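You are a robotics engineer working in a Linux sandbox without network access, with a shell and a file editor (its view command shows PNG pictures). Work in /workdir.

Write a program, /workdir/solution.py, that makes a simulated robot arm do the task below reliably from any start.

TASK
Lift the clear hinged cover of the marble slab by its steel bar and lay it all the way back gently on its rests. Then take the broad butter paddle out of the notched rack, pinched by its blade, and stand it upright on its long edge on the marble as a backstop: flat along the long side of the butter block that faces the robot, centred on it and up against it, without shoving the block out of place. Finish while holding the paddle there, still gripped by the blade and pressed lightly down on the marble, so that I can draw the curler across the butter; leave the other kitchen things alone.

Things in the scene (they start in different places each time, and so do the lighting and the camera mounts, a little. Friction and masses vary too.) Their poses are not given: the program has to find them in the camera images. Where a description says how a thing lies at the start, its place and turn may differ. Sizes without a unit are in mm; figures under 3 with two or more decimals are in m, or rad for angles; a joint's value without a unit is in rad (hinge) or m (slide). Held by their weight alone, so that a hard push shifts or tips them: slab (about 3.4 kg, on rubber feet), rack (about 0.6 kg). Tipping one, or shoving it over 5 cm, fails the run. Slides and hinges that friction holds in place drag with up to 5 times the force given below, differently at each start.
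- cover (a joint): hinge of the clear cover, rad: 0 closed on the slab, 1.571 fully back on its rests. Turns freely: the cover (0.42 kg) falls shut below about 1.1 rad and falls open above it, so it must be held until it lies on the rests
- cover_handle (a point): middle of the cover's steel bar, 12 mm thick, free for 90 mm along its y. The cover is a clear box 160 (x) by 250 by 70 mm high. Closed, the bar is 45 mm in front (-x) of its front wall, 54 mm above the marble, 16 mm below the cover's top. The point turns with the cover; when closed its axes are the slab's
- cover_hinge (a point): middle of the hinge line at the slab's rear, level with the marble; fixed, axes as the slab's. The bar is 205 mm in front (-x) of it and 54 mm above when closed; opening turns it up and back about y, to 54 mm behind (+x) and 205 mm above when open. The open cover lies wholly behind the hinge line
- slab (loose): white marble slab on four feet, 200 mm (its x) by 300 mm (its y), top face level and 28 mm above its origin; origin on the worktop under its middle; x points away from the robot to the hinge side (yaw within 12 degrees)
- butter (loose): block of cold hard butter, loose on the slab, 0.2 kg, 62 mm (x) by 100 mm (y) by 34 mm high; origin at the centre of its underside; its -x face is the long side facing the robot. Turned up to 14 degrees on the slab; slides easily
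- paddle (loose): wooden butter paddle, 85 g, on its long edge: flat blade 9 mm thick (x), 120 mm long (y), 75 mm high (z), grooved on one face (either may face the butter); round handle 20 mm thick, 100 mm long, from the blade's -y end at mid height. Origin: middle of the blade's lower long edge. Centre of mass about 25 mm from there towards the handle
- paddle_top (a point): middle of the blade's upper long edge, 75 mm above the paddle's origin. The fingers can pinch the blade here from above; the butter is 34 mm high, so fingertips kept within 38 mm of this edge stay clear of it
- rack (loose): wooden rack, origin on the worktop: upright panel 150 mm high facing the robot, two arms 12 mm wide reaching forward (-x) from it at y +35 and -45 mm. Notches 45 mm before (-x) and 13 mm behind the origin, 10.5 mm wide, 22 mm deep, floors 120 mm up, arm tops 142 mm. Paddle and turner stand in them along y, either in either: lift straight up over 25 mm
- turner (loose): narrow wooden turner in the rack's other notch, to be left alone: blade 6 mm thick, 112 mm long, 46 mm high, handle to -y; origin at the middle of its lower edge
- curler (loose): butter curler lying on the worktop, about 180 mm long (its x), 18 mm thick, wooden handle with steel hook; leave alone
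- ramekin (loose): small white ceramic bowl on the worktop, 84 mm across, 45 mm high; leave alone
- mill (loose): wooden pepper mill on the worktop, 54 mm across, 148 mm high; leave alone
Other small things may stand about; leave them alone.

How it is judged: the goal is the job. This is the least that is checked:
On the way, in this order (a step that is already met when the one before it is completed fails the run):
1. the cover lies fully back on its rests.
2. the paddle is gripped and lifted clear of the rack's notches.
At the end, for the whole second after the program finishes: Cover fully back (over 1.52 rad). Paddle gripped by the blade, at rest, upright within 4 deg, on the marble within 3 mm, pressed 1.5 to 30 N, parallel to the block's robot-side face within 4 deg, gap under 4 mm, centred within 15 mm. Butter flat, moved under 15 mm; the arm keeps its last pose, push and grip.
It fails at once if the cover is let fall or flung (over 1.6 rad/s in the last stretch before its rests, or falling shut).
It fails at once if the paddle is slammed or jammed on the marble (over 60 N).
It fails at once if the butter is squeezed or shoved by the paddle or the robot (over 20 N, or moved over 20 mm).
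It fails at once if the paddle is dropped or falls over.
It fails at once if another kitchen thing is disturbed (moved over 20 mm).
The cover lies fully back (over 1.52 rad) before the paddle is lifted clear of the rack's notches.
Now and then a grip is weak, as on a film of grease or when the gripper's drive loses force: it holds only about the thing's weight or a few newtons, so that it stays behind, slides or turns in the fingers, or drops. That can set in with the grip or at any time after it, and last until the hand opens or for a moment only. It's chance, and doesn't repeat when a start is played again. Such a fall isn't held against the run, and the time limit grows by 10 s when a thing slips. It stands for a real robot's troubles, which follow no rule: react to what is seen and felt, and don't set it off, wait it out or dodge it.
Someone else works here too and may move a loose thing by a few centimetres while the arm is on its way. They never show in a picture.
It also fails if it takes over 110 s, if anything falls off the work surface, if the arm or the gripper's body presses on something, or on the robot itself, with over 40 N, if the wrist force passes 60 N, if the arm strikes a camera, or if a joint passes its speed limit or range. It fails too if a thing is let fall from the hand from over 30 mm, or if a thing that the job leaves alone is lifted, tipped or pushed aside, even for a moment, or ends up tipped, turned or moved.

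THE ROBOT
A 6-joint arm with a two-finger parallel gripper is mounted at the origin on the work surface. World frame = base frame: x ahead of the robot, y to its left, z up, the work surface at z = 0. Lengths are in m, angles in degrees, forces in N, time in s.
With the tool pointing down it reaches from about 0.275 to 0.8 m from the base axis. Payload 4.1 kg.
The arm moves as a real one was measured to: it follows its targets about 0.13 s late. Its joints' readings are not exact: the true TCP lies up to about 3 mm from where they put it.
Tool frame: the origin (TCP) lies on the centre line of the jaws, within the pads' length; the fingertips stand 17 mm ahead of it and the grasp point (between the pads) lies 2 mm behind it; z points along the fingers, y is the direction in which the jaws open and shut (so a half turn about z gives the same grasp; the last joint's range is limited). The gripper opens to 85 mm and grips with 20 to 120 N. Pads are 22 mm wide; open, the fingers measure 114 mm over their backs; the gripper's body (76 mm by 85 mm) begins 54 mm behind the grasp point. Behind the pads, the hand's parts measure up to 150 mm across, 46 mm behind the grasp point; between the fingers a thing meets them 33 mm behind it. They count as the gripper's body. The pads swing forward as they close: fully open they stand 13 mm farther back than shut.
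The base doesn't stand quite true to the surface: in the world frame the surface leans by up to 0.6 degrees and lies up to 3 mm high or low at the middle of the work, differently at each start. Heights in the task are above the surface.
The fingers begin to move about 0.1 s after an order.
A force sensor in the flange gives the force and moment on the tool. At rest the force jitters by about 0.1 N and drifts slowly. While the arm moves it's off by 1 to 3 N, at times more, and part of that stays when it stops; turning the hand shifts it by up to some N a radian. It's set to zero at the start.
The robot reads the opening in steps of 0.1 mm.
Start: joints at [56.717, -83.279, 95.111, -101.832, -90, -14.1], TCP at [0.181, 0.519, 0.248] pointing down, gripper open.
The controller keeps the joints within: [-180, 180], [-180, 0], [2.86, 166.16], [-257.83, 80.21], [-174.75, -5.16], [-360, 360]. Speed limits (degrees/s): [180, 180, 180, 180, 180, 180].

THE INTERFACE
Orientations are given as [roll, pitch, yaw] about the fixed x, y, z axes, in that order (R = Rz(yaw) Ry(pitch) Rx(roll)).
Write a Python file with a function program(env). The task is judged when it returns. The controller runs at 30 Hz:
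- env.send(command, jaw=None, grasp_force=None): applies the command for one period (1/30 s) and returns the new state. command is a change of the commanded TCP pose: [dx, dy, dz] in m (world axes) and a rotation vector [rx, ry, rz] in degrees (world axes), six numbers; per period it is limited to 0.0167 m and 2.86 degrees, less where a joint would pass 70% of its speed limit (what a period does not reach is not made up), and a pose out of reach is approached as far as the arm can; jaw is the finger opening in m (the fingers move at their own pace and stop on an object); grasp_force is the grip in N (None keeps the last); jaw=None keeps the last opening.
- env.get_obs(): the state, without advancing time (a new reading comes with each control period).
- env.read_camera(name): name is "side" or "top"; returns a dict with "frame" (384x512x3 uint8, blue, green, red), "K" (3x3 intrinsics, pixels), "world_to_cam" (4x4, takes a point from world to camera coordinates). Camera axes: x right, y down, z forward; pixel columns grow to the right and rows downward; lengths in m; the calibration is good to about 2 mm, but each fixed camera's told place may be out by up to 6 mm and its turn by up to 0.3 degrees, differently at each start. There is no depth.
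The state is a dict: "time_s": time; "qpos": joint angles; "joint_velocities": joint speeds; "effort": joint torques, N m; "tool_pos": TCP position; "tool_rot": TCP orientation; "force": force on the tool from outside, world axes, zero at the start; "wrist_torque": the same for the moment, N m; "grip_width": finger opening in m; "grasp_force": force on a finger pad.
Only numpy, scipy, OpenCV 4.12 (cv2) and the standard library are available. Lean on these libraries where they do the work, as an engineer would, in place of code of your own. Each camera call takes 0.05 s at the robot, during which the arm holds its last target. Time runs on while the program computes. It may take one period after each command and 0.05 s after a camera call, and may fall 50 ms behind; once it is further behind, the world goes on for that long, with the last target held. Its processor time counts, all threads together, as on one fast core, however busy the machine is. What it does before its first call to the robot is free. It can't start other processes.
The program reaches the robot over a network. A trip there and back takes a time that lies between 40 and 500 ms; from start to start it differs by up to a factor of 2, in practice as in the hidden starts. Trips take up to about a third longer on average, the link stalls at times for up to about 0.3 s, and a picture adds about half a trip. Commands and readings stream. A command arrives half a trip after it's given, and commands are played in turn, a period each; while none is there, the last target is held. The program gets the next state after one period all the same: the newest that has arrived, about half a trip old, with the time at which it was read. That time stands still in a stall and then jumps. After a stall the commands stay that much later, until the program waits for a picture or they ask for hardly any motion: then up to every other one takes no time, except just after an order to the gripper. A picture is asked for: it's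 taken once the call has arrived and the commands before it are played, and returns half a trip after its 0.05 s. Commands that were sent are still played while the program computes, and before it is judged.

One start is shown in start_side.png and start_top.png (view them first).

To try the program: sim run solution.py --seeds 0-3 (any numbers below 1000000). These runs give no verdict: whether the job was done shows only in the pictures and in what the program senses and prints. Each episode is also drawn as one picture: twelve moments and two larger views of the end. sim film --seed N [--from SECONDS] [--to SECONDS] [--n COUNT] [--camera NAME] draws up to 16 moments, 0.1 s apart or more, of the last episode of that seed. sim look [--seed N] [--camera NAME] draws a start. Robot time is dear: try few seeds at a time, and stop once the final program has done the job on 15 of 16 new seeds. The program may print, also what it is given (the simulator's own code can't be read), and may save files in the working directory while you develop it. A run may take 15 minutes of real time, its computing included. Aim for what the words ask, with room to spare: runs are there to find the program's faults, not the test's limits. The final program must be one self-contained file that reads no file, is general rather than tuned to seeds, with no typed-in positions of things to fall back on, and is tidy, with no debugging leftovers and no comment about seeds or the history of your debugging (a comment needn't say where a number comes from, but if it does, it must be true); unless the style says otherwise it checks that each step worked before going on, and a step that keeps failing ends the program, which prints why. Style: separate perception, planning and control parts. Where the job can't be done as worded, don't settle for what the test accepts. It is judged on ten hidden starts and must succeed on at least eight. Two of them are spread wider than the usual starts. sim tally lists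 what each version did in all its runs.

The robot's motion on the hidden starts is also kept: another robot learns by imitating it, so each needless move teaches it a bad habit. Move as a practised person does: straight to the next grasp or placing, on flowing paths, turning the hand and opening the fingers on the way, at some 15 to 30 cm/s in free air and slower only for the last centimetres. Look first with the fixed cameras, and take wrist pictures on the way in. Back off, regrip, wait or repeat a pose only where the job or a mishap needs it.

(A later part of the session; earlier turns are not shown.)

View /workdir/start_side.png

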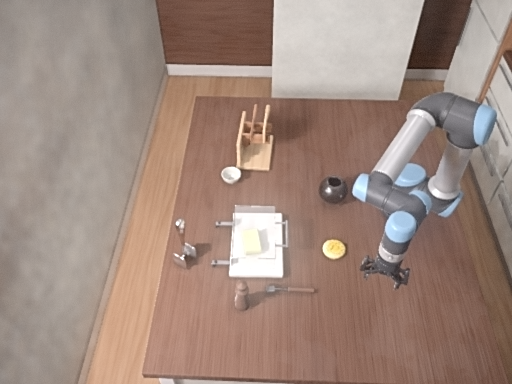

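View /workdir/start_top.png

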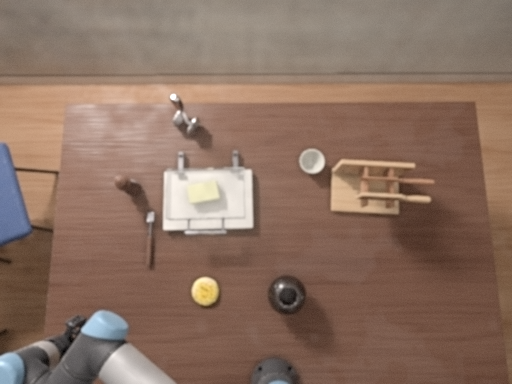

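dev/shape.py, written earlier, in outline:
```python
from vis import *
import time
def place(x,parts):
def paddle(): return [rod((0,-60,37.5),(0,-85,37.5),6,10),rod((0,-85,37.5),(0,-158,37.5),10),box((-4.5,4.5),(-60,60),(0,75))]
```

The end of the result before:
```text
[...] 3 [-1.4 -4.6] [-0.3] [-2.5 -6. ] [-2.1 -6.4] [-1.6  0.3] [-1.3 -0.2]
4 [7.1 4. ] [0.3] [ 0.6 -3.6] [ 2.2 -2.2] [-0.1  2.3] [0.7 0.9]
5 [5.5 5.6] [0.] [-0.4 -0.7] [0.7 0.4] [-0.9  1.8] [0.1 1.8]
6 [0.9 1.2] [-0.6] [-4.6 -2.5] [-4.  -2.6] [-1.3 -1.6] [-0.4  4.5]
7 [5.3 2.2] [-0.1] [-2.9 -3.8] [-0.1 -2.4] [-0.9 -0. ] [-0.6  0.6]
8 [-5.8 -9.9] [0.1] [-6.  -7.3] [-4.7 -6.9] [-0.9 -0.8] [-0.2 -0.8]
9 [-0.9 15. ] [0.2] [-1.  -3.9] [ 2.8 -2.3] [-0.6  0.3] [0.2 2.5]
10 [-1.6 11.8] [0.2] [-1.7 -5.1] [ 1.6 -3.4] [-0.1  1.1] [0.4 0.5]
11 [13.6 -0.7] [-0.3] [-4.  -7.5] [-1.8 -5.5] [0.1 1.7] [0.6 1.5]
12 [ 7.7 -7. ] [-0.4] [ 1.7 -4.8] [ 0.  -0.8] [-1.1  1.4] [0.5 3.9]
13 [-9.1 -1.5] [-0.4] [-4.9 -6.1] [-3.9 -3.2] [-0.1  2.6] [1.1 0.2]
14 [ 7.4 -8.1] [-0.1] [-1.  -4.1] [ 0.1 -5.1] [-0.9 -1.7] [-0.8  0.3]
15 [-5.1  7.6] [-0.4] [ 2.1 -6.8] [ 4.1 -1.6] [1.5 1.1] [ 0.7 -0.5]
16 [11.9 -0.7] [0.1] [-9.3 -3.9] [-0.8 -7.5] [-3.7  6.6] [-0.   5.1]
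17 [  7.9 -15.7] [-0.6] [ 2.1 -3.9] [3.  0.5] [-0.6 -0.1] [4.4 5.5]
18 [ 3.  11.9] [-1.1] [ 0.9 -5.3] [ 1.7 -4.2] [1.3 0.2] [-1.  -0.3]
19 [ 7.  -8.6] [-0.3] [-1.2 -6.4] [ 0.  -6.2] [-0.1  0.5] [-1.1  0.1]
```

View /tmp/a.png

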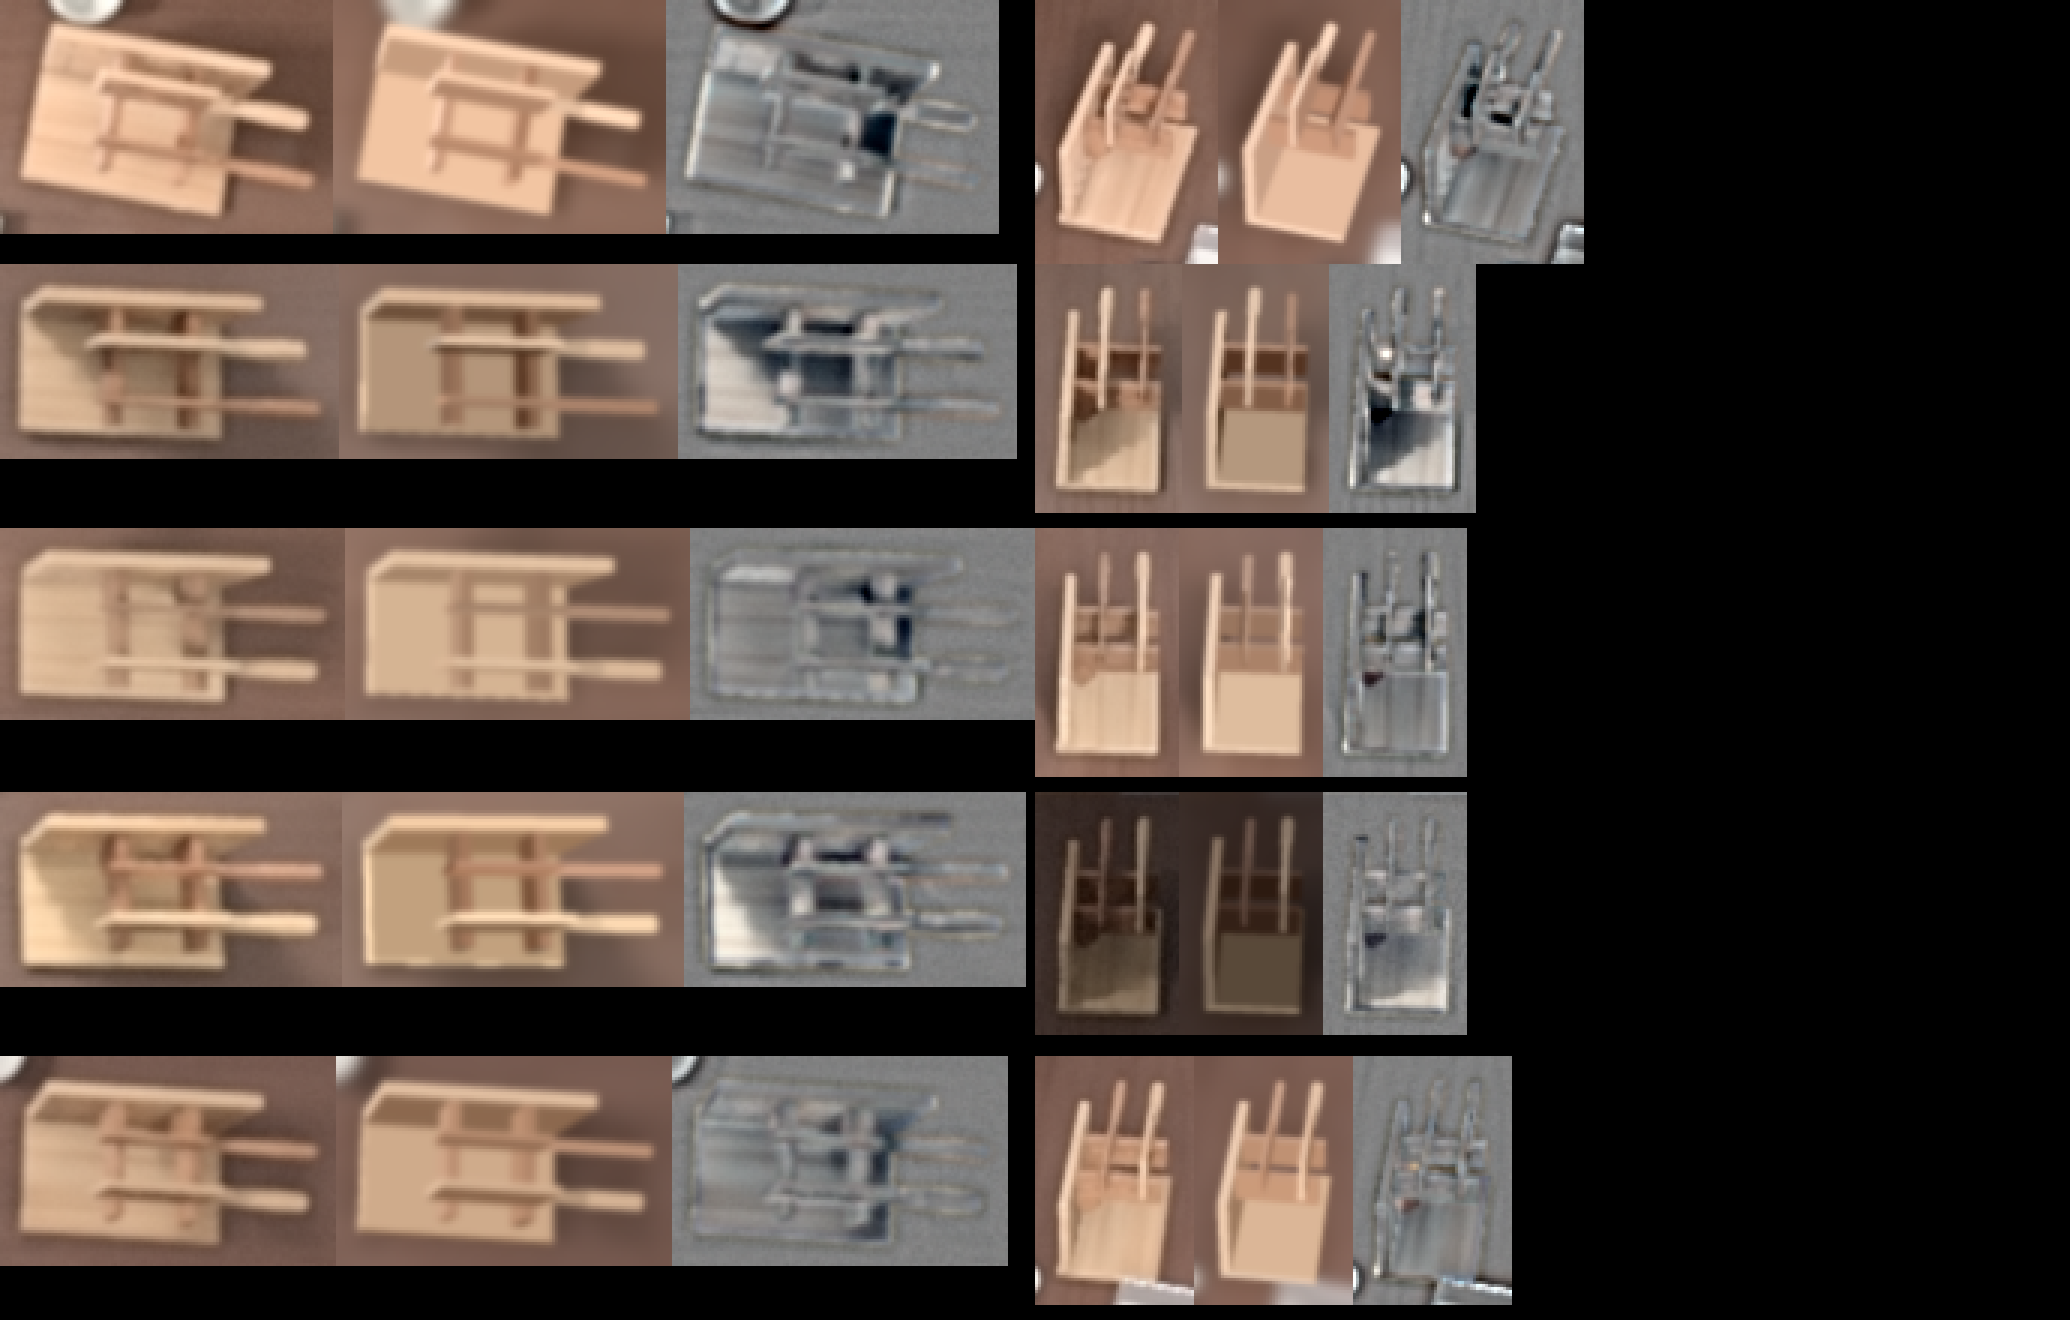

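```bash
cd /workdir/dev; cat > shape3.py <<'E'
from shape import *
import pickle
names='z0 hx rx ry rw rz bl py bx'.split()
g=np.array([8,95,165,92,9,20,60,50,-110.])
def slab(x,g):
    z0,hx,rx,ry,rw,rz,bl,py,bx=g
    parts=[box((100,rx),(s*ry-rw,s*ry+rw),(rz-6,rz)) for s in(-1,1)]+[box((hx-160,hx),(-125,125),(97,98))]+[box((-100,100),(-150,150),(z0,28))]
    parts+=[rod((bx,s*py,82),(hx-160,s*py,82),4) for s in (-1,1)]+[rod((bx,-bl,82),(bx,bl,82),6)]
    return place(x,parts)
def butter(x): return place(x,[box((-31,31),(-50,50),(0,34))])
V={s:load(s) for s in range(20)};X={};B={};ims=[]
for s,(top,side) in V.items():
    out=lambda x:slab(x,g)[3:4]
    sc,x=search(top,out,(1,0,0),np.array([.55,0,0,0.]),450,np.radians([-16,-8,0,8,16]))
    sc,x=search(top,out,(1,0,0),x,30,x[3]+np.radians([-6,-3,0,3,6]))
    sc2,x2=search(side,out,(1,0,0),x,30,[x[3]]);X[s,0]=x;X[s,1]=x2
    sb,b=search(top,butter,YEL,x+[0,0,.028,0],70,x[3]+np.radians(np.arange(-20,21,5)))
    sb2,b2=search(side,butter,YEL,b,30,[b[3]])
    b,p=refine(top,butter,b,[.0015,.0015,0,.03],[(-1,.5,.5)]);b2,p2=refine(side,butter,b2,[.0015,.0015,0,.03],[(-1,.5,.5)])
    B[s]=b,b2
    if s in (0,14,10,1,5): ims+=[show(p,butter(b),5),show(p2,butter(b2),5)]
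    print(s,np.array([sc,sc2,sb,sb2])*100,p.iters,p2.iters)
st=np.array([.0015,.0015,0,.012]);k=st>0
for it in range(10):
    Hs=np.eye(len(g));gs=np.zeros(len(g));keep={}
    for (s,c),x in X.items():
        m=lambda z:slab(z[:4],z[4:])
        z=np.r_[x,g];p=Patch(V[s][c],m(z),[(1,0,0)]);p.paint(m(z))
        H,b=p.normal(m,z,np.r_[st,np.ones(len(g))*1.5]);n=k.sum()
        A=np.linalg.inv(H[:n,:n]+np.eye(n))
        Hs+=H[n:,n:]-H[n:,:n]@A@H[:n,n:];gs+=b[n:]-H[n:,:n]@A@b[:n];keep[s,c]=(A,H[:n,n:],b[:n],p)
    d=np.clip(1.5*np.linalg.solve(Hs,gs),-3,3)*(it>1);g+=d*1.5
    for key,(A,Bb,b,p) in keep.items(): X[key][k]+=np.clip(A@(1.5*b-Bb@d),-3,3)*st[k]
    print(g)
for s in V:
    a,b=X[s,0],X[s,1];c,d=B[s]
    print(s,a[:2]*1000,np.degrees(a[3:4]),(b-a)[:2]*1000,np.degrees(b-a)[3:4],'butter',apply(np.linalg.inv(frame(a[:3],a[3])),c[:3])[:2]*1000,np.degrees(c-a)[3:],(d-c)[:2]*1000,np.degrees(d-c)[3:])
for v in V.values():
    for w in v: w.image=w.image/3-13
cv2.imwrite('/tmp/a.png',np.vstack([np.pad(t,((0,0),(0,2000-t.shape[1]),(0,0))) for t in [tile([show(Patch(V[s][c],slab(X[s,c],g),[(1,0,0)]),slab(X[s,c],g),3) for s in (0,14) for c in (0,1)],2),tile(ims,2)]]))
E
OPENBLAS_NUM_THREADS=1 python3 shape3.py
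```

View /tmp/a.png

```text
0 [93.5 90.6 97.3 97.1] 4 3
1 [91.2 89.9 96.7 93.6] 6 8
2 [94.3 90.1 97.8 96.9] 6 7
3 [91.2 88.2 96.6 96.9] 5 5
4 [94.1 91.1 97.4 96.7] 5 5
5 [91.7 87.3 97.3 96.6] 6 5
6 [90.9 87.8 97.1 97.1] 4 8
7 [92.8 90.4 96.2 96.6] 5 7
8 [92.2 86.3 96.1 96.9] 5 6
9 [90.6 86.7 98.  96.8] 6 5
10 [95.1 92.3 96.5 96.8] 8 4
11 [92.2 91.  97.6 96.8] 5 6
12 [90.7 89.1 97.6 97.1] 4 5
13 [91.6 88.3 97.5 96.3] 5 8
14 [91.2 89.5 97.5 96.4] 4 8
15 [92.3 91.  97.5 96.6] 5 8
16 [90.  88.2 96.6 96.5] 4 8
17 [94.2 91.2 97.1 96.9] 3 8
18 [91.7 86.9 96.7 96.5] 5 7
19 [94.6 91.6 96.9 96.7] 5 6
[   8.   95.  165.   92.    9.   20.   60.   50. -110.]
[   8.   95.  165.   92.    9.   20.   60.   50. -110.]
[   9.8   91.3  166.4   94.1    8.4   21.3   64.5   54.5 -114.1]
[  10.8   91.1  168.5   95.     8.1   21.8   64.2   55.5 -114.9]
[  11.2   91.   170.    95.3    8.1   21.8   64.4   55.1 -114.7]
[  11.3   90.9  170.2   95.4    8.2   21.6   64.2   55.2 -114.8]
[  11.5   90.9  170.3   95.4    8.2   21.5   64.3   55.1 -114.7]
[  11.6   90.9  170.3   95.4    8.3   21.3   64.3   55.2 -114.7]
[  11.5   90.9  170.4   95.4    8.3   21.1   64.3   55.1 -114.7]
[  11.5   90.9  170.5   95.4    8.4   20.9   64.4   55.1 -114.7]
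0 [488.  182.5] [-11.1] [-10.5   1.1] [0.1] butter [21.8 21.5] [6.9] [-12.1   0.9] [-0.3]
1 [482.9 283.7] [10.5] [  0.4 -14.2] [-0.2] butter [ 6.4 -5.3] [-2.6] [ 2.  -6.7] [0.2]
2 [538.  200.9] [-9.3] [5.7 6.1] [-0.] butter [15.3 10.9] [-11.9] [ 6.7 10.8] [0.4]
3 [603.1 182.9] [2.] [-0.5 -0.8] [-0.5] butter [ 1.7 -3.6] [-9.7] [-0.1  0.6] [-0.2]
4 [525.4  87.1] [-9.8] [3.6 2.8] [0.4] butter [15.1 -6. ] [-9.1] [4.5 6.6] [1.]
5 [544.4 255.5] [-5.1] [0.9 1.2] [0.] butter [ 0.9 -6.7] [-12.8] [2. 4.] [0.6]
6 [479.8 220.6] [-2.9] [ 3.8 -1. ] [0.] butter [24.7  6.2] [-4.2] [4.3 4. ] [-0.]
7 [490.1 279.4] [-6.] [4. 0.] [-0.3] butter [ 8.3 16.5] [8.5] [4.7 2.7] [-0.8]
8 [595.1 146.4] [6.4] [-6.3 -7.8] [0.2] butter [21.7 -5.5] [-3.1] [-6.  -3.1] [-0.6]
9 [596.6 222.2] [6.3] [-5.1 12.8] [0.3] butter [18.1 20.9] [11.5] [-5.5 15.3] [0.4]
10 [548.5 165.7] [-8.2] [-3.6  9.2] [0.2] butter [ 13.1 -18.9] [9.5] [-2.1 12.7] [0.3]
11 [511.2 262.5] [-10.6] [12.6  0.9] [-0.2] butter [ 3.5 20.3] [-10.1] [13.8  3. ] [0.4]
12 [583.4 204. ] [-7.4] [ 2.9 -3.8] [0.3] butter [  7.8 -13.5] [-10.5] [ 4.3 -1.4] [-0.]
13 [602.3 179.1] [-5.3] [-11.2  -5.4] [0.] butter [ 2.  21.9] [-13.8] [-11.4  -2. ] [-0.8]
14 [594.2 109.7] [8.5] [ 8.9 -8.2] [-0.2] butter [16.  2.] [5.3] [ 8.3 -5. ] [0.5]
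15 [543.1 167.6] [-10.3] [-6.3  1. ] [-0.3] butter [ 14.1 -19.1] [-4.3] [-4.7  7.1] [-0.2]
16 [574.6 191.9] [-3.4] [10.8 -4.9] [-0.1] butter [ 15.7 -24.3] [9.8] [11.5 -1.5] [0.1]
17 [588.3 161.2] [-2.8] [  7.2 -15.1] [-0.1] butter [ 4.6 -6.4] [2.6] [  8.4 -11.5] [1.4]
18 [587.9 229.5] [-9.4] [-1.7  7.1] [-0.4] butter [23.6  1.8] [1.6] [-0.  11.3] [-0.7]
19 [544.5  85.8] [-9.8] [ 6.  -7.5] [-0.3] butter [ 7.3 10.2] [1.] [ 6.5 -5.7] [-0.3]
Traceback (most recent call last):
  File "/workdir/dev/shape3.py", line 40, in <module>
    cv2.imwrite('/tmp/a.png',np.vstack([np.pad(t,((0,0),(0,2000-t.shape[1]),(0,0))) for t in [tile([show(Patch(V[s][c],slab(X[s,c],g),[(1,0,0)]),slab(X[s,c],g),3) for s in (0,14) for c in (0,1)],2),tile(ims,2)]]))
                                        ~~~~~~^^^^^^^^^^^^^^^^^^^^^^^^^^^^^^^^^^^^^
ValueError: index can't contain negative values
```

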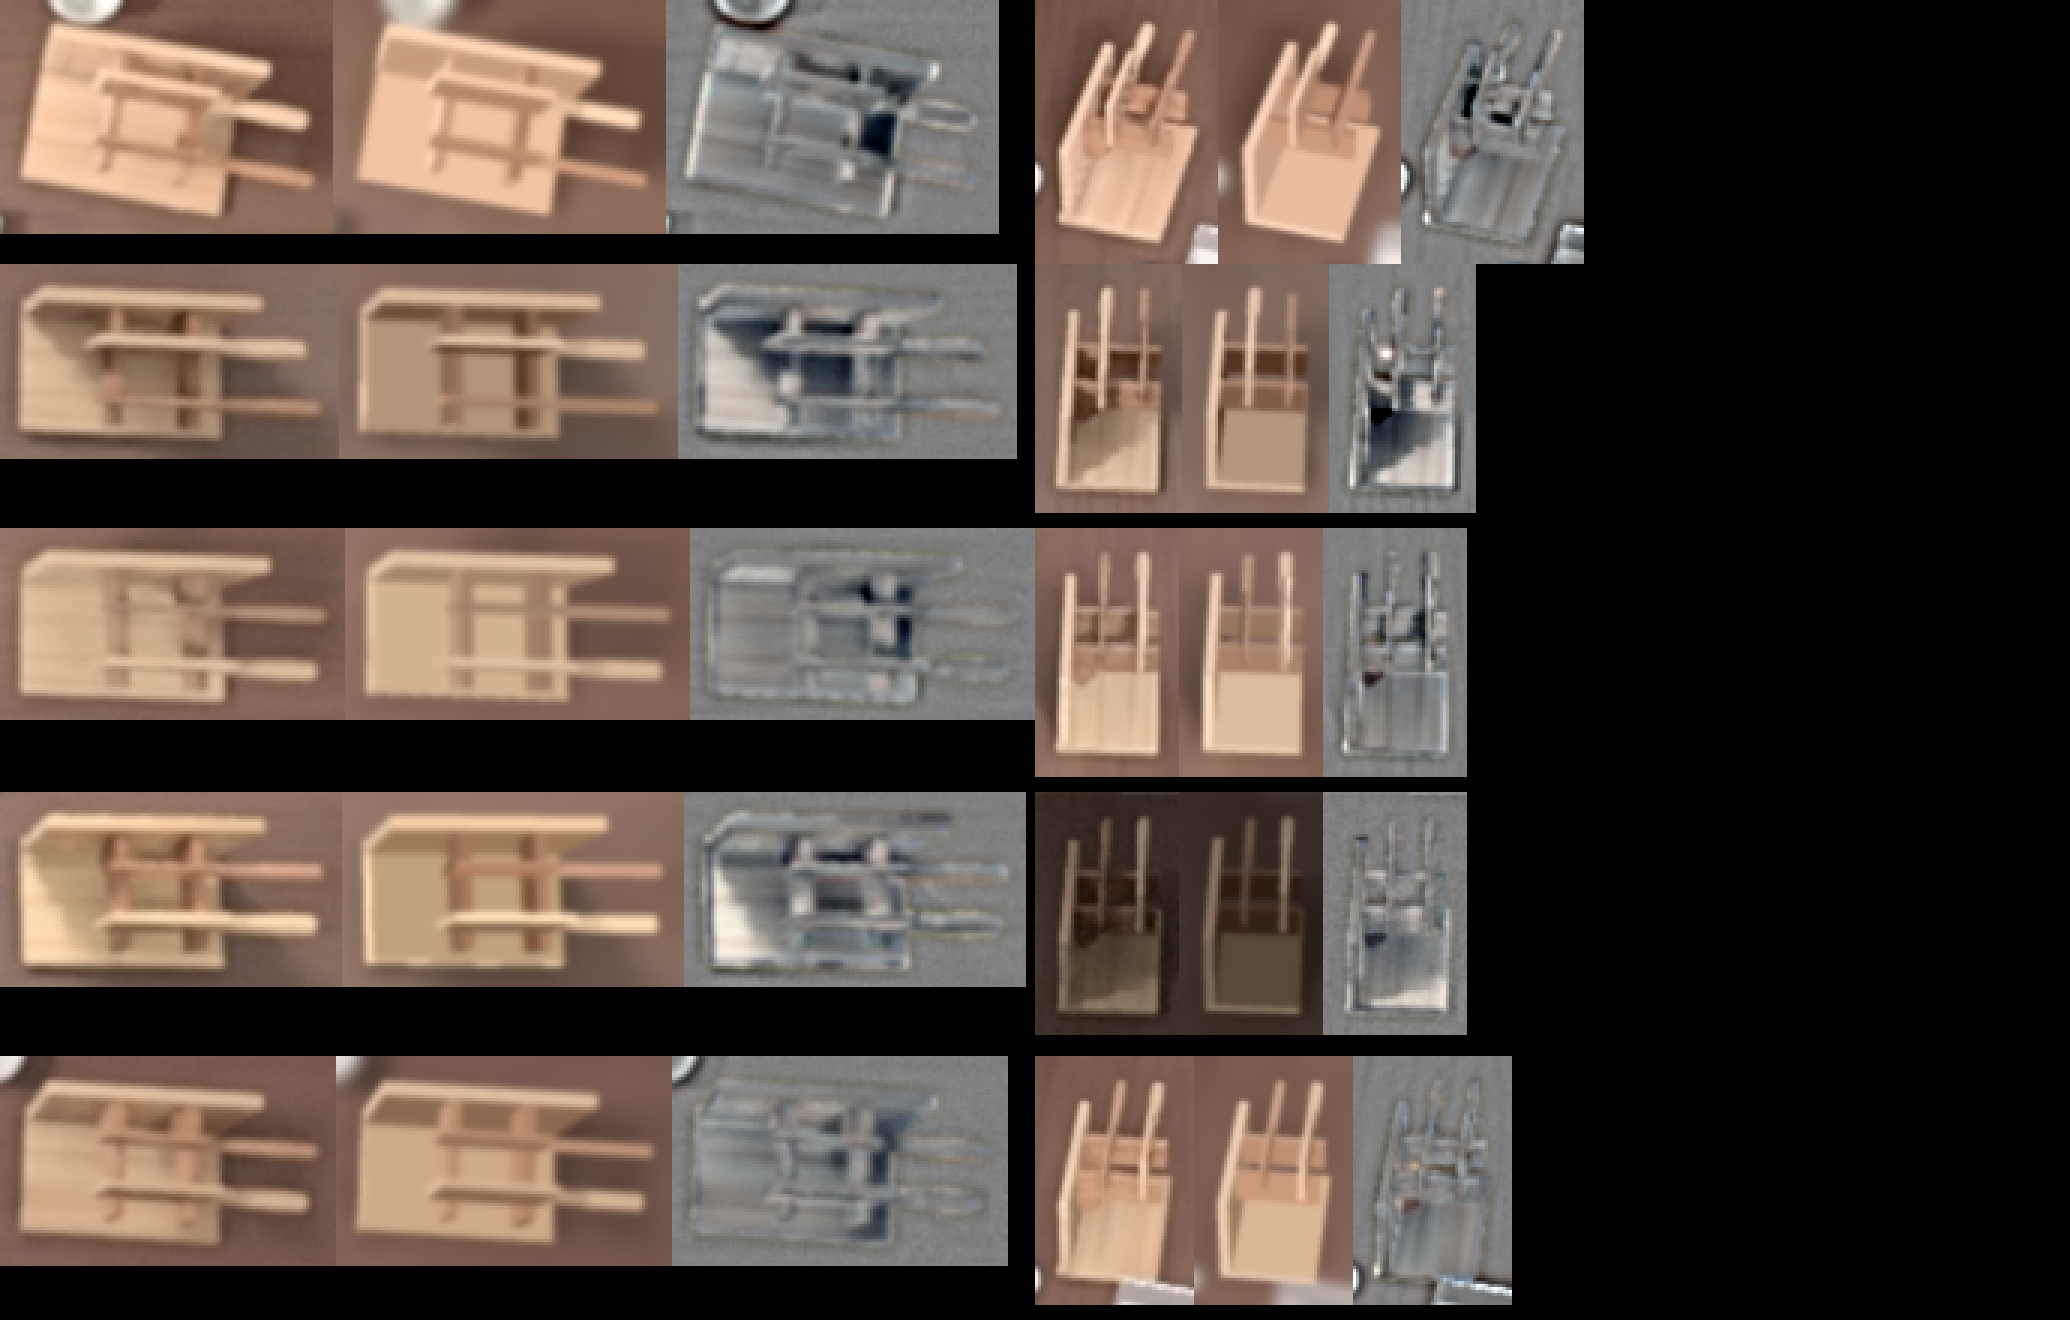

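```bash
cd /workdir/dev; cat > ik.py <<'E'
import numpy as np
from scipy.optimize import least_squares
from scipy.spatial.transform import Rotation as R
np.set_printoptions(precision=3,suppress=True,linewidth=160)
def fk(q):
    d=[.163,0,0,.134,.1,.2567];a=[0,-.425,-.392,0,0,0];al=np.radians([90,0,0,90,-90,0])
    T=np.diag([-1.,-1,1,1]);out=[]
    for i,t in enumerate(np.radians(q)):
        c,s,ca,sa=np.cos(t),np.sin(t),np.cos(al[i]),np.sin(al[i])
        T=T@np.array([[c,-s*ca,s*sa,a[i]*c],[s,c*ca,-c*sa,a[i]*s],[0,sa,ca,d[i]],[0,0,0,1]]);out.append(T)
    return out
q0=np.array([56.71663377,-83.27941552,95.11145236,-101.83155975,-90,-14.1])
print(fk(q0)[-1][:3,3])
def ik(p,tilt,yaw):
    W=R.from_euler('xyz',[0,-tilt,yaw],degrees=True)*R.from_euler('x',180,degrees=True)
    def f(q):
        T=fk(q)[-1];return np.r_[T[:3,3]-p,.3*(R.from_matrix(T[:3,:3])*W.inv()).as_rotvec()]
    return least_squares(f,q0).x
for p in [(.365,.09),(.33,.05),(.365,.28),(.49,.2)]:
  for tilt in (20,30,40):
    t=np.radians(tilt);P=np.r_[p,.082]+.055*np.array([-np.sin(t),0,np.cos(t)])
    q=ik(P,tilt,0);F=fk(q);print(p,tilt,q.round(),'w1',F[2][:3,3],F[3][:3,3],F[4][:3,3])
E
python3 ik.py
cd /workdir; (cat dev/vis.py; sed -n '/^def place/,/^YEL/p' dev/shape.py; cat <<'E'
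import pickle,time,os
def slab(x): return place(x,[box((-100,100),(-150,150),(11,28))])
def butter(x): return place(x,[box((-31,31),(-50,50),(0,34))])
R0=Rotation.from_euler('xyz',[180,0,90],degrees=True)
def rot(p): return Rotation.from_euler('xyz',p[3:6])*R0
def program(env):
    log=[];shots=[]
    o=env.get_obs();cmd=np.r_[o['tool_pos'],(Rotation.from_euler('xyz',o['tool_rot'],degrees=True)*R0.inv()).as_euler('xyz'),.085]
    def look():
        a=env.read_camera('top');b=env.read_camera('side');shots.append(dict(top=a,side=b,obs=env.get_obs(),cmd=cmd.copy(),i=len(log)));return View(a,1)
    def go(*pts):
        nonlocal cmd
        P=np.array([cmd]+list(pts));t=np.r_[0,np.cumsum(np.linalg.norm(np.diff(P[:,:3],axis=0),axis=1)/.25)]
        ts=np.arange(0,t[-1]+.034,1/30);Q=np.stack([np.interp(ts,t,c) for c in P.T],1)
        h=np.hanning(17);h/=h.sum();Q=np.pad(Q,((15,15),(0,0)),'edge');Q=np.stack([np.convolve(c,h,'valid') for c in Q.T],1)
        for q in Q:
            o=env.send(np.r_[q[:3]-cmd[:3],(rot(q)*rot(cmd).inv()).as_rotvec(degrees=True)],jaw=q[6],grasp_force=20);cmd=q;log.append((q,o))
    top=look()
    _,s=search(top,slab,(1,0,0),np.array([.55,0,0,0.]),450,np.radians([-8,0,8]));_,s=search(top,slab,(1,0,0),s,30,s[3]+np.radians([-6,-3,0,3,6]))
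    out=lambda x:rack(x,0)[:2]
    _,r=search(top,out,YEL,np.array([.55,0,0,0,0,0,0]),450,np.radians([-8,0,8]));_,r=search(top,out,YEL,r,50,r[3]+np.radians([-6,-3,0,3,6]))
    S_=frame(s[:3],s[3]);R_=frame(r[:3],r[3])
    go(np.r_[apply(S_,(-.115-.03,0,.082+.052)),0,-.52,s[3],.04]);look()
    go(np.r_[apply(S_,(-.14,-.1,.24)),0,-.3,s[3],.04],np.r_[apply(R_,(-.045,-.015,.24)),0,0,r[3],.036]);look()
    go(np.r_[apply(S_,(-.05,-.015,.135)),0,0,s[3],.009]+[0,-.1,.11,0,0,0,0],np.r_[apply(S_,(-.05,-.015,.14)),0,0,s[3],.009]);look()
    fn='/workdir/data/hov_%d.pkl'%os.getpid();pickle.dump(dict(log=log,shots=shots,slab=s,rack=r),open(fn,'wb'));print(fn)
E
) > hover.py
cat > dev/run.sh <<'E'
#!/bin/bash
# run.sh program seeds prefix
cd /workdir; sim run $1 --seeds $2 > /tmp/o.txt
python3 - $3 <<'P'
import re,os,sys
s=None
for l in open('/tmp/o.txt'):
    m=re.match(r'seed (\d+)',l)
    if m: s=m.group(1)
    m=re.search(r'(/workdir/data/\S+pkl)',l)
    if m: os.rename(m.group(1),f'/workdir/data/{sys.argv[1]}{s}.pkl')
    elif 'drawn' not in l or s is None or 1: print(l.rstrip())
P
E
chmod +x dev/run.sh; dev/run.sh hover.py 0-4 h
```

```text
[0.181 0.519 0.248]
(0.365, 0.09) 20 [ -10. -117.  148. -141.  -87. -100.] w1 [ 0.142 -0.025  0.341] [0.166 0.107 0.341] [0.258 0.09  0.375]
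(0.365, 0.09) 30 [ -13. -123.  156. -153.  -84. -101.] w1 [ 0.095 -0.021  0.303] [0.124 0.109 0.303] [0.209 0.09  0.352]
(0.365, 0.09) 40 [ -17. -126.  165. -168.  -79. -103.] w1 [ 0.051 -0.016  0.258] [0.09  0.113 0.258] [0.165 0.09  0.321]
(0.33, 0.05) 20 [ -23. -130.  152. -130.  -82. -112.] w1 [ 0.083 -0.036  0.343] [0.136 0.087 0.343] [0.223 0.05  0.375]
(0.33, 0.05) 30 [ -32. -145.  160. -131.  -75. -118.] w1 [ 0.027 -0.017  0.308] [0.098 0.097 0.308] [0.174 0.05  0.352]
(0.33, 0.05) 40 [ -54. -181.  163.  -98.  -59. -136.] w1 [-0.031  0.042  0.276] [0.076 0.122 0.276] [0.13  0.05  0.321]
(0.365, 0.28) 20 [  27.  -96.  134. -146.  -99.  -65.] w1 [0.234 0.118 0.344] [0.173 0.237 0.344] [0.258 0.28  0.375]
(0.365, 0.28) 30 [  31.  -96.  141. -162. -105.  -63.] w1 [0.201 0.119 0.307] [0.132 0.234 0.307] [0.209 0.28  0.352]
(0.365, 0.28) 40 [  35.  -91.  147. -180. -112.  -62.] w1 [0.174 0.123 0.264] [0.097 0.232 0.264] [0.165 0.28  0.321]
(0.49, 0.2) 20 [   9.  -88.  127. -149.  -93.  -81.] w1 [0.313 0.052 0.341] [0.291 0.184 0.341] [0.383 0.2   0.375]
(0.49, 0.2) 30 [  11.  -89.  135. -166.  -95.  -81.] w1 [0.274 0.052 0.303] [0.249 0.184 0.303] [0.334 0.2   0.352]
(0.49, 0.2) 40 [  12.  -85.  142. -186.  -98.  -81.] w1 [0.243 0.053 0.257] [0.214 0.184 0.257] [0.29  0.2   0.321]
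seed 0: ran (11.19 s)
  peaks (forces smoothed over 0.04 s; joint_speed as a share of its limit): {'wrist_N': 1.1, 'joint_speed': 0.4}
  printed:
seed 1: ran (12.22 s)
  peaks (forces smoothed over 0.04 s; joint_speed as a share of its limit): {'wrist_N': 1.1, 'joint_speed': 0.41}
  printed:
seed 2: ran (10.94 s)
  peaks (forces smoothed over 0.04 s; joint_speed as a share of its limit): {'wrist_N': 1.08, 'joint_speed': 0.36}
  printed:
seed 3: ran (11.87 s)
  peaks (forces smoothed over 0.04 s; joint_speed as a share of its limit): {'wrist_N': 1.1, 'joint_speed': 0.38}
  printed:
seed 4: ran (11.67 s, 0.07 s of it while the program computed)
  peaks (forces smoothed over 0.04 s; joint_speed as a share of its limit): {'wrist_N': 1.37, 'joint_speed': 0.42}
  printed:
seed 0 drawn, picture: /workdir/pics/film_25_0.png
seed 1 drawn, picture: /workdir/pics/film_25_1.png
seed 2 drawn, picture: /workdir/pics/film_25_2.png
seed 3 drawn, picture: /workdir/pics/film_25_3.png
seed 4 drawn, picture: /workdir/pics/film_25_4.png
5 run
```

```bash
cd /workdir/dev; cat > /tmp/c.py <<'E'
import pickle,cv2,numpy as np
np.set_printoptions(precision=2,suppress=True,linewidth=160)
def crop(c,P,w,h,f):
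    p=c['K']@(c['world_to_cam']@np.r_[P,1])[:3];u,v=(p[:2]/p[2]).astype(int)+100
    im=np.pad(c['frame'],((100,100),(100,100),(0,0)))
    return cv2.resize(im[v-h:v+h,u-w:u+w],None,fx=f,fy=f,interpolation=cv2.INTER_CUBIC)
rows=[]
for s in (0,1,3):
    d=pickle.load(open(f'/workdir/data/h{s}.pkl','rb'))
    for n in ('top','side'):
        rows.append(np.hstack([crop(h[n],h['cmd'][:3]+[0,0,.07],75,70,3) for h in d['shots'][1:]]))
    for h in d['shots'][1:]:
        i=h['i']
        print((h['obs']['tool_pos']-h['cmd'][:3])*1000,h['obs']['tool_rot'],np.degrees(h['cmd'][3:6]),h['obs']['time_s'],d['log'][i-1][1]['time_s'],h['obs']['grip_width'],h['obs']['force'], (d['log'][i][1]['time_s'],(d['log'][i][1]['tool_pos']-h['cmd'][:3])*1000) if i<len(d['log']) else '')
cv2.imwrite('/tmp/a.png',np.vstack(rows[:4]))
for i,(q,o) in enumerate(d['log'][:150]):
    if i%3==0: print(i,round(o['time_s'],3),q[:3]*1000,o['tool_pos']*1000,round(q[6]*1000,1),round(o['grip_width']*1000,1),o['force'])
E
python3 /tmp/c.py
```

View /tmp/a.png

```text
[-0.    0.01  0.  ] [150.21  -0.    79.  ] [  0.   -29.79 -11.  ] 3.4417 2.6583 0.039959999999999996 [-0.03  0.87 -0.9 ] (3.475, array([-0.  ,  0.  ,  0.01]))
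[-0.  0. -0.] [-180.   -0.   76.] [  0.   0. -14.] 6.8 6.0333 0.035963999999999996 [-1.06  0.93  0.33] (6.8333, array([-0.,  0.,  0.]))
[-0.  0.  0.] [180.  -0.  79.] [  0.   0. -11.] 9.775 9.0 0.009028 [-1.11 -0.25 -0.03] 
[-0.   -0.01 -0.  ] [150.21   0.   101.  ] [  0.   -29.79  11.  ] 3.2167 2.4667 0.039959999999999996 [-0.92  2.42  1.43] (3.25, array([ 0.  , -0.01, -0.01]))
[ 0.    0.01 -0.01] [-180.   -0.   92.] [0. 0. 2.] 7.05 6.2917 0.035963999999999996 [ 1.59  2.02 -0.08] (7.0917, array([-0.  , -0.  , -0.01]))
[0. 0. 0.] [180.   0. 101.] [ 0.  0. 11.] 10.8083 10.0417 0.009028 [1.55 1.79 0.59] 
[ 0.01 -0.01  0.01] [150.2  -0.   93. ] [  0.   -29.79   3.  ] 3.8833 3.0333 0.039959999999999996 [-0.88 -0.   -0.65] (3.925, array([ 0.  , -0.01, -0.  ]))
[ 0. -0. -0.] [180.   0.  85.] [ 0.  0. -5.] 7.225 6.3667 0.035963999999999996 [-0.8   0.48 -0.49] (7.2583, array([ 0.,  0., -0.]))
[ 0.  0. -0.] [180.   0.  93.] [0. 0. 3.] 10.45 9.5667 0.009028 [-0.39 -0.35 -0.05] 
0 0.733 [180.7  519.45 248.31] [180.71 519.45 248.31] 85.0 85.4 [ 0.09 -0.01 -0.07]
3 0.833 [181.15 518.89 248.12] [180.7  519.45 248.31] 84.9 85.4 [ 0.11  0.11 -0.06]
6 0.925 [184.45 514.8  246.76] [180.7  519.45 248.3 ] 84.4 85.4 [-0.04  0.07  0.11]
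9 1.025 [192.97 504.22 243.26] [180.71 519.45 248.31] 83.0 85.4 [-0.19 -0.13  0.22]
12 1.125 [206.16 487.87 237.83] [180.82 519.32 248.27] 80.9 85.0 [ 0.32  0.2  -0.33]
15 1.233 [221.21 469.2  231.64] [182.06 517.76 247.71] 78.4 84.8 [-0.87  0.55 -0.09]
18 1.333 [236.4  450.36 225.39] [186.77 512.07 245.86] 76.0 84.1 [-0.91  0.25  0.22]
21 1.417 [251.6  431.51 219.15] [194.36 502.78 242.75] 73.5 82.6 [-0.01  0.68 -0.39]
24 1.533 [266.79 412.67 212.9 ] [209.47 484.21 236.58] 71.1 80.2 [-1.06 -1.36 -0.87]
27 1.633 [281.98 393.82 206.65] [224.24 465.99 230.53] 68.6 77.7 [-1.32 -0.79  0.11]
30 1.733 [297.18 374.98 200.4 ] [239.35 447.28 224.32] 66.1 75.2 [ 2.24 -1.38  1.12]
33 1.833 [312.37 356.13 194.15] [254.55 428.48 218.08] 63.7 72.8 [-0.57 -2.26 -0.11]
36 1.925 [327.56 337.29 187.9 ] [268.48 411.21 212.35] 61.2 70.4 [ 0.21 -0.99 -1.32]
39 2.025 [342.75 318.44 181.65] [283.68 392.38 206.09] 58.8 67.9 [-1.93  0.72  0.14]
42 2.125 [357.95 299.6  175.4 ] [298.89 373.56 199.83] 56.3 65.4 [-0.96 -0.1   0.4 ]
45 2.225 [373.14 280.75 169.15] [314.09 354.72 193.56] 53.8 63.0 [ 0.05 -0.01  0.04]
48 2.333 [388.33 261.91 162.9 ] [330.56 334.33 186.77] 51.4 60.5 [ 0.25  1.55 -0.53]
51 2.425 [403.53 243.06 156.66] [344.49 317.07 181.03] 48.9 58.2 [-0.36 -1.31  0.92]
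54 2.525 [418.72 224.22 150.41] [359.69 298.23 174.77] 46.5 55.6 [-2.14 -0.46  0.12]
57 2.633 [433.73 205.6  144.23] [376.15 277.83 167.96] 44.0 53.1 [ 1.56  0.25 -2.32]
60 2.725 [446.76 189.44 138.87] [390.08 260.57 162.22] 41.9 50.8 [ 0.76  0.2  -0.66]
63 2.817 [455.05 179.15 135.46] [404.   243.3  156.45] 40.6 48.4 [-0.33  0.58 -0.76]
66 2.925 [458.19 175.26 134.17] [420.43 222.92 149.69] 40.1 45.7 [-0.92 -0.29 -1.72]
69 3.033 [458.61 174.74 134.  ] [436.08 203.35 143.18] 40.0 43.4 [-1.16 -0.95 -1.31]
72 3.992 [458.62 174.58 134.17] [458.61 174.74 134.  ] 40.0 40.0 [-0.91 -0.08 -1.01]
75 4.092 [458.85 172.33 136.57] [458.61 174.74 134.  ] 40.0 40.0 [-1.07  0.32 -0.26]
78 4.2 [459.62 164.83 144.55] [458.61 174.74 134.  ] 40.0 40.0 [-0.93 -0.22 -0.36]
81 4.275 [461.   151.46 158.77] [458.61 174.73 134.  ] 40.0 40.0 [-0.76 -0.09 -0.44]
84 4.4 [462.7  134.9  176.41] [458.62 173.83 134.85] 40.0 40.0 [-1.23  0.18 -0.45]
87 4.5 [464.45 117.82 194.58] [458.96 169.81 138.93] 40.0 40.0 [-1.48  0.99 -1.7 ]
90 4.583 [466.33 100.62 212.4 ] [459.82 162.52 146.57] 40.0 40.0 [-0.5   0.87 -0.46]
93 4.692 [469.25  82.41 227.39] [461.55 148.85 161.13] 39.9 40.0 [ 0.28  0.75 -0.2 ]
96 4.783 [474.34  62.09 236.47] [463.32 134.43 176.53] 39.8 40.0 [-0.55 -1.17 -0.82]
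99 4.883 [481.58  39.68 239.65] [465.22 117.59 194.46] 39.6 40.0 [-0.69  1.81 -1.2 ]
102 4.983 [489.86  16.26 240.  ] [467.29 100.27 211.9 ] 39.3 40.0 [-1.15  0.48 -1.59]
105 5.092 [498.27  -7.28 240.  ] [470.78  80.22 227.29] 39.0 40.0 [-0.94 -1.09 -0.04]
108 5.183 [506.68 -30.82 240.  ] [475.5   61.5  235.26] 38.7 39.8 [-1.36 -0.56  0.3 ]
111 5.292 [515.09 -54.37 240.  ] [483.06  37.44 239.12] 38.4 39.5 [ 0.31 -0.02 -1.67]
114 5.383 [523.5  -77.91 240.  ] [490.36  16.19 239.9 ] 38.1 39.2 [ 1.12 -0.05  0.39]
117 5.5 [ 531.91 -101.45  240.  ] [500.03 -11.2  240.08] 37.8 38.9 [-1.02 -0.21 -1.6 ]
120 5.592 [ 540.32 -125.    240.  ] [507.72 -32.76 240.11] 37.5 38.6 [-0.17  0.28 -1.31]
123 5.675 [ 548.72 -148.54  240.  ] [514.72 -52.37 240.13] 37.2 38.3 [-0.03 -0.06  0.99]
126 5.8 [ 557.13 -172.08  240.  ] [525.22 -81.82 240.15] 36.9 38.0 [-1.16 -0.11 -1.5 ]
129 5.892 [ 565.54 -195.62  240.  ] [ 532.92 -103.41  240.16] 36.7 37.7 [-1.8   2.35  0.34]
132 6.0 [ 573.61 -218.22  240.  ] [ 542.03 -128.93  240.18] 36.4 37.4 [-2.49  0.43 -1.78]
135 6.1 [ 579.96 -236.    240.  ] [ 550.43 -152.48  240.2 ] 36.2 37.1 [ 0.11 -0.84 -0.62]
138 6.192 [ 583.4  -245.62  240.  ] [ 558.14 -174.07  240.21] 36.0 36.9 [-0.14 -0.83  0.02]
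141 6.292 [ 584.37 -248.35  240.  ] [ 566.49 -197.47  240.21] 36.0 36.6 [-0.91  1.12 -0.59]
144 7.258 [ 584.43 -248.52  240.  ] [ 584.43 -248.52  240.  ] 36.0 36.0 [-0.82  0.04 -0.87]
147 7.317 [ 584.36 -247.78  240.01] [ 584.44 -248.52  240.  ] 35.9 36.0 [-1.08  0.33 -0.85]
```

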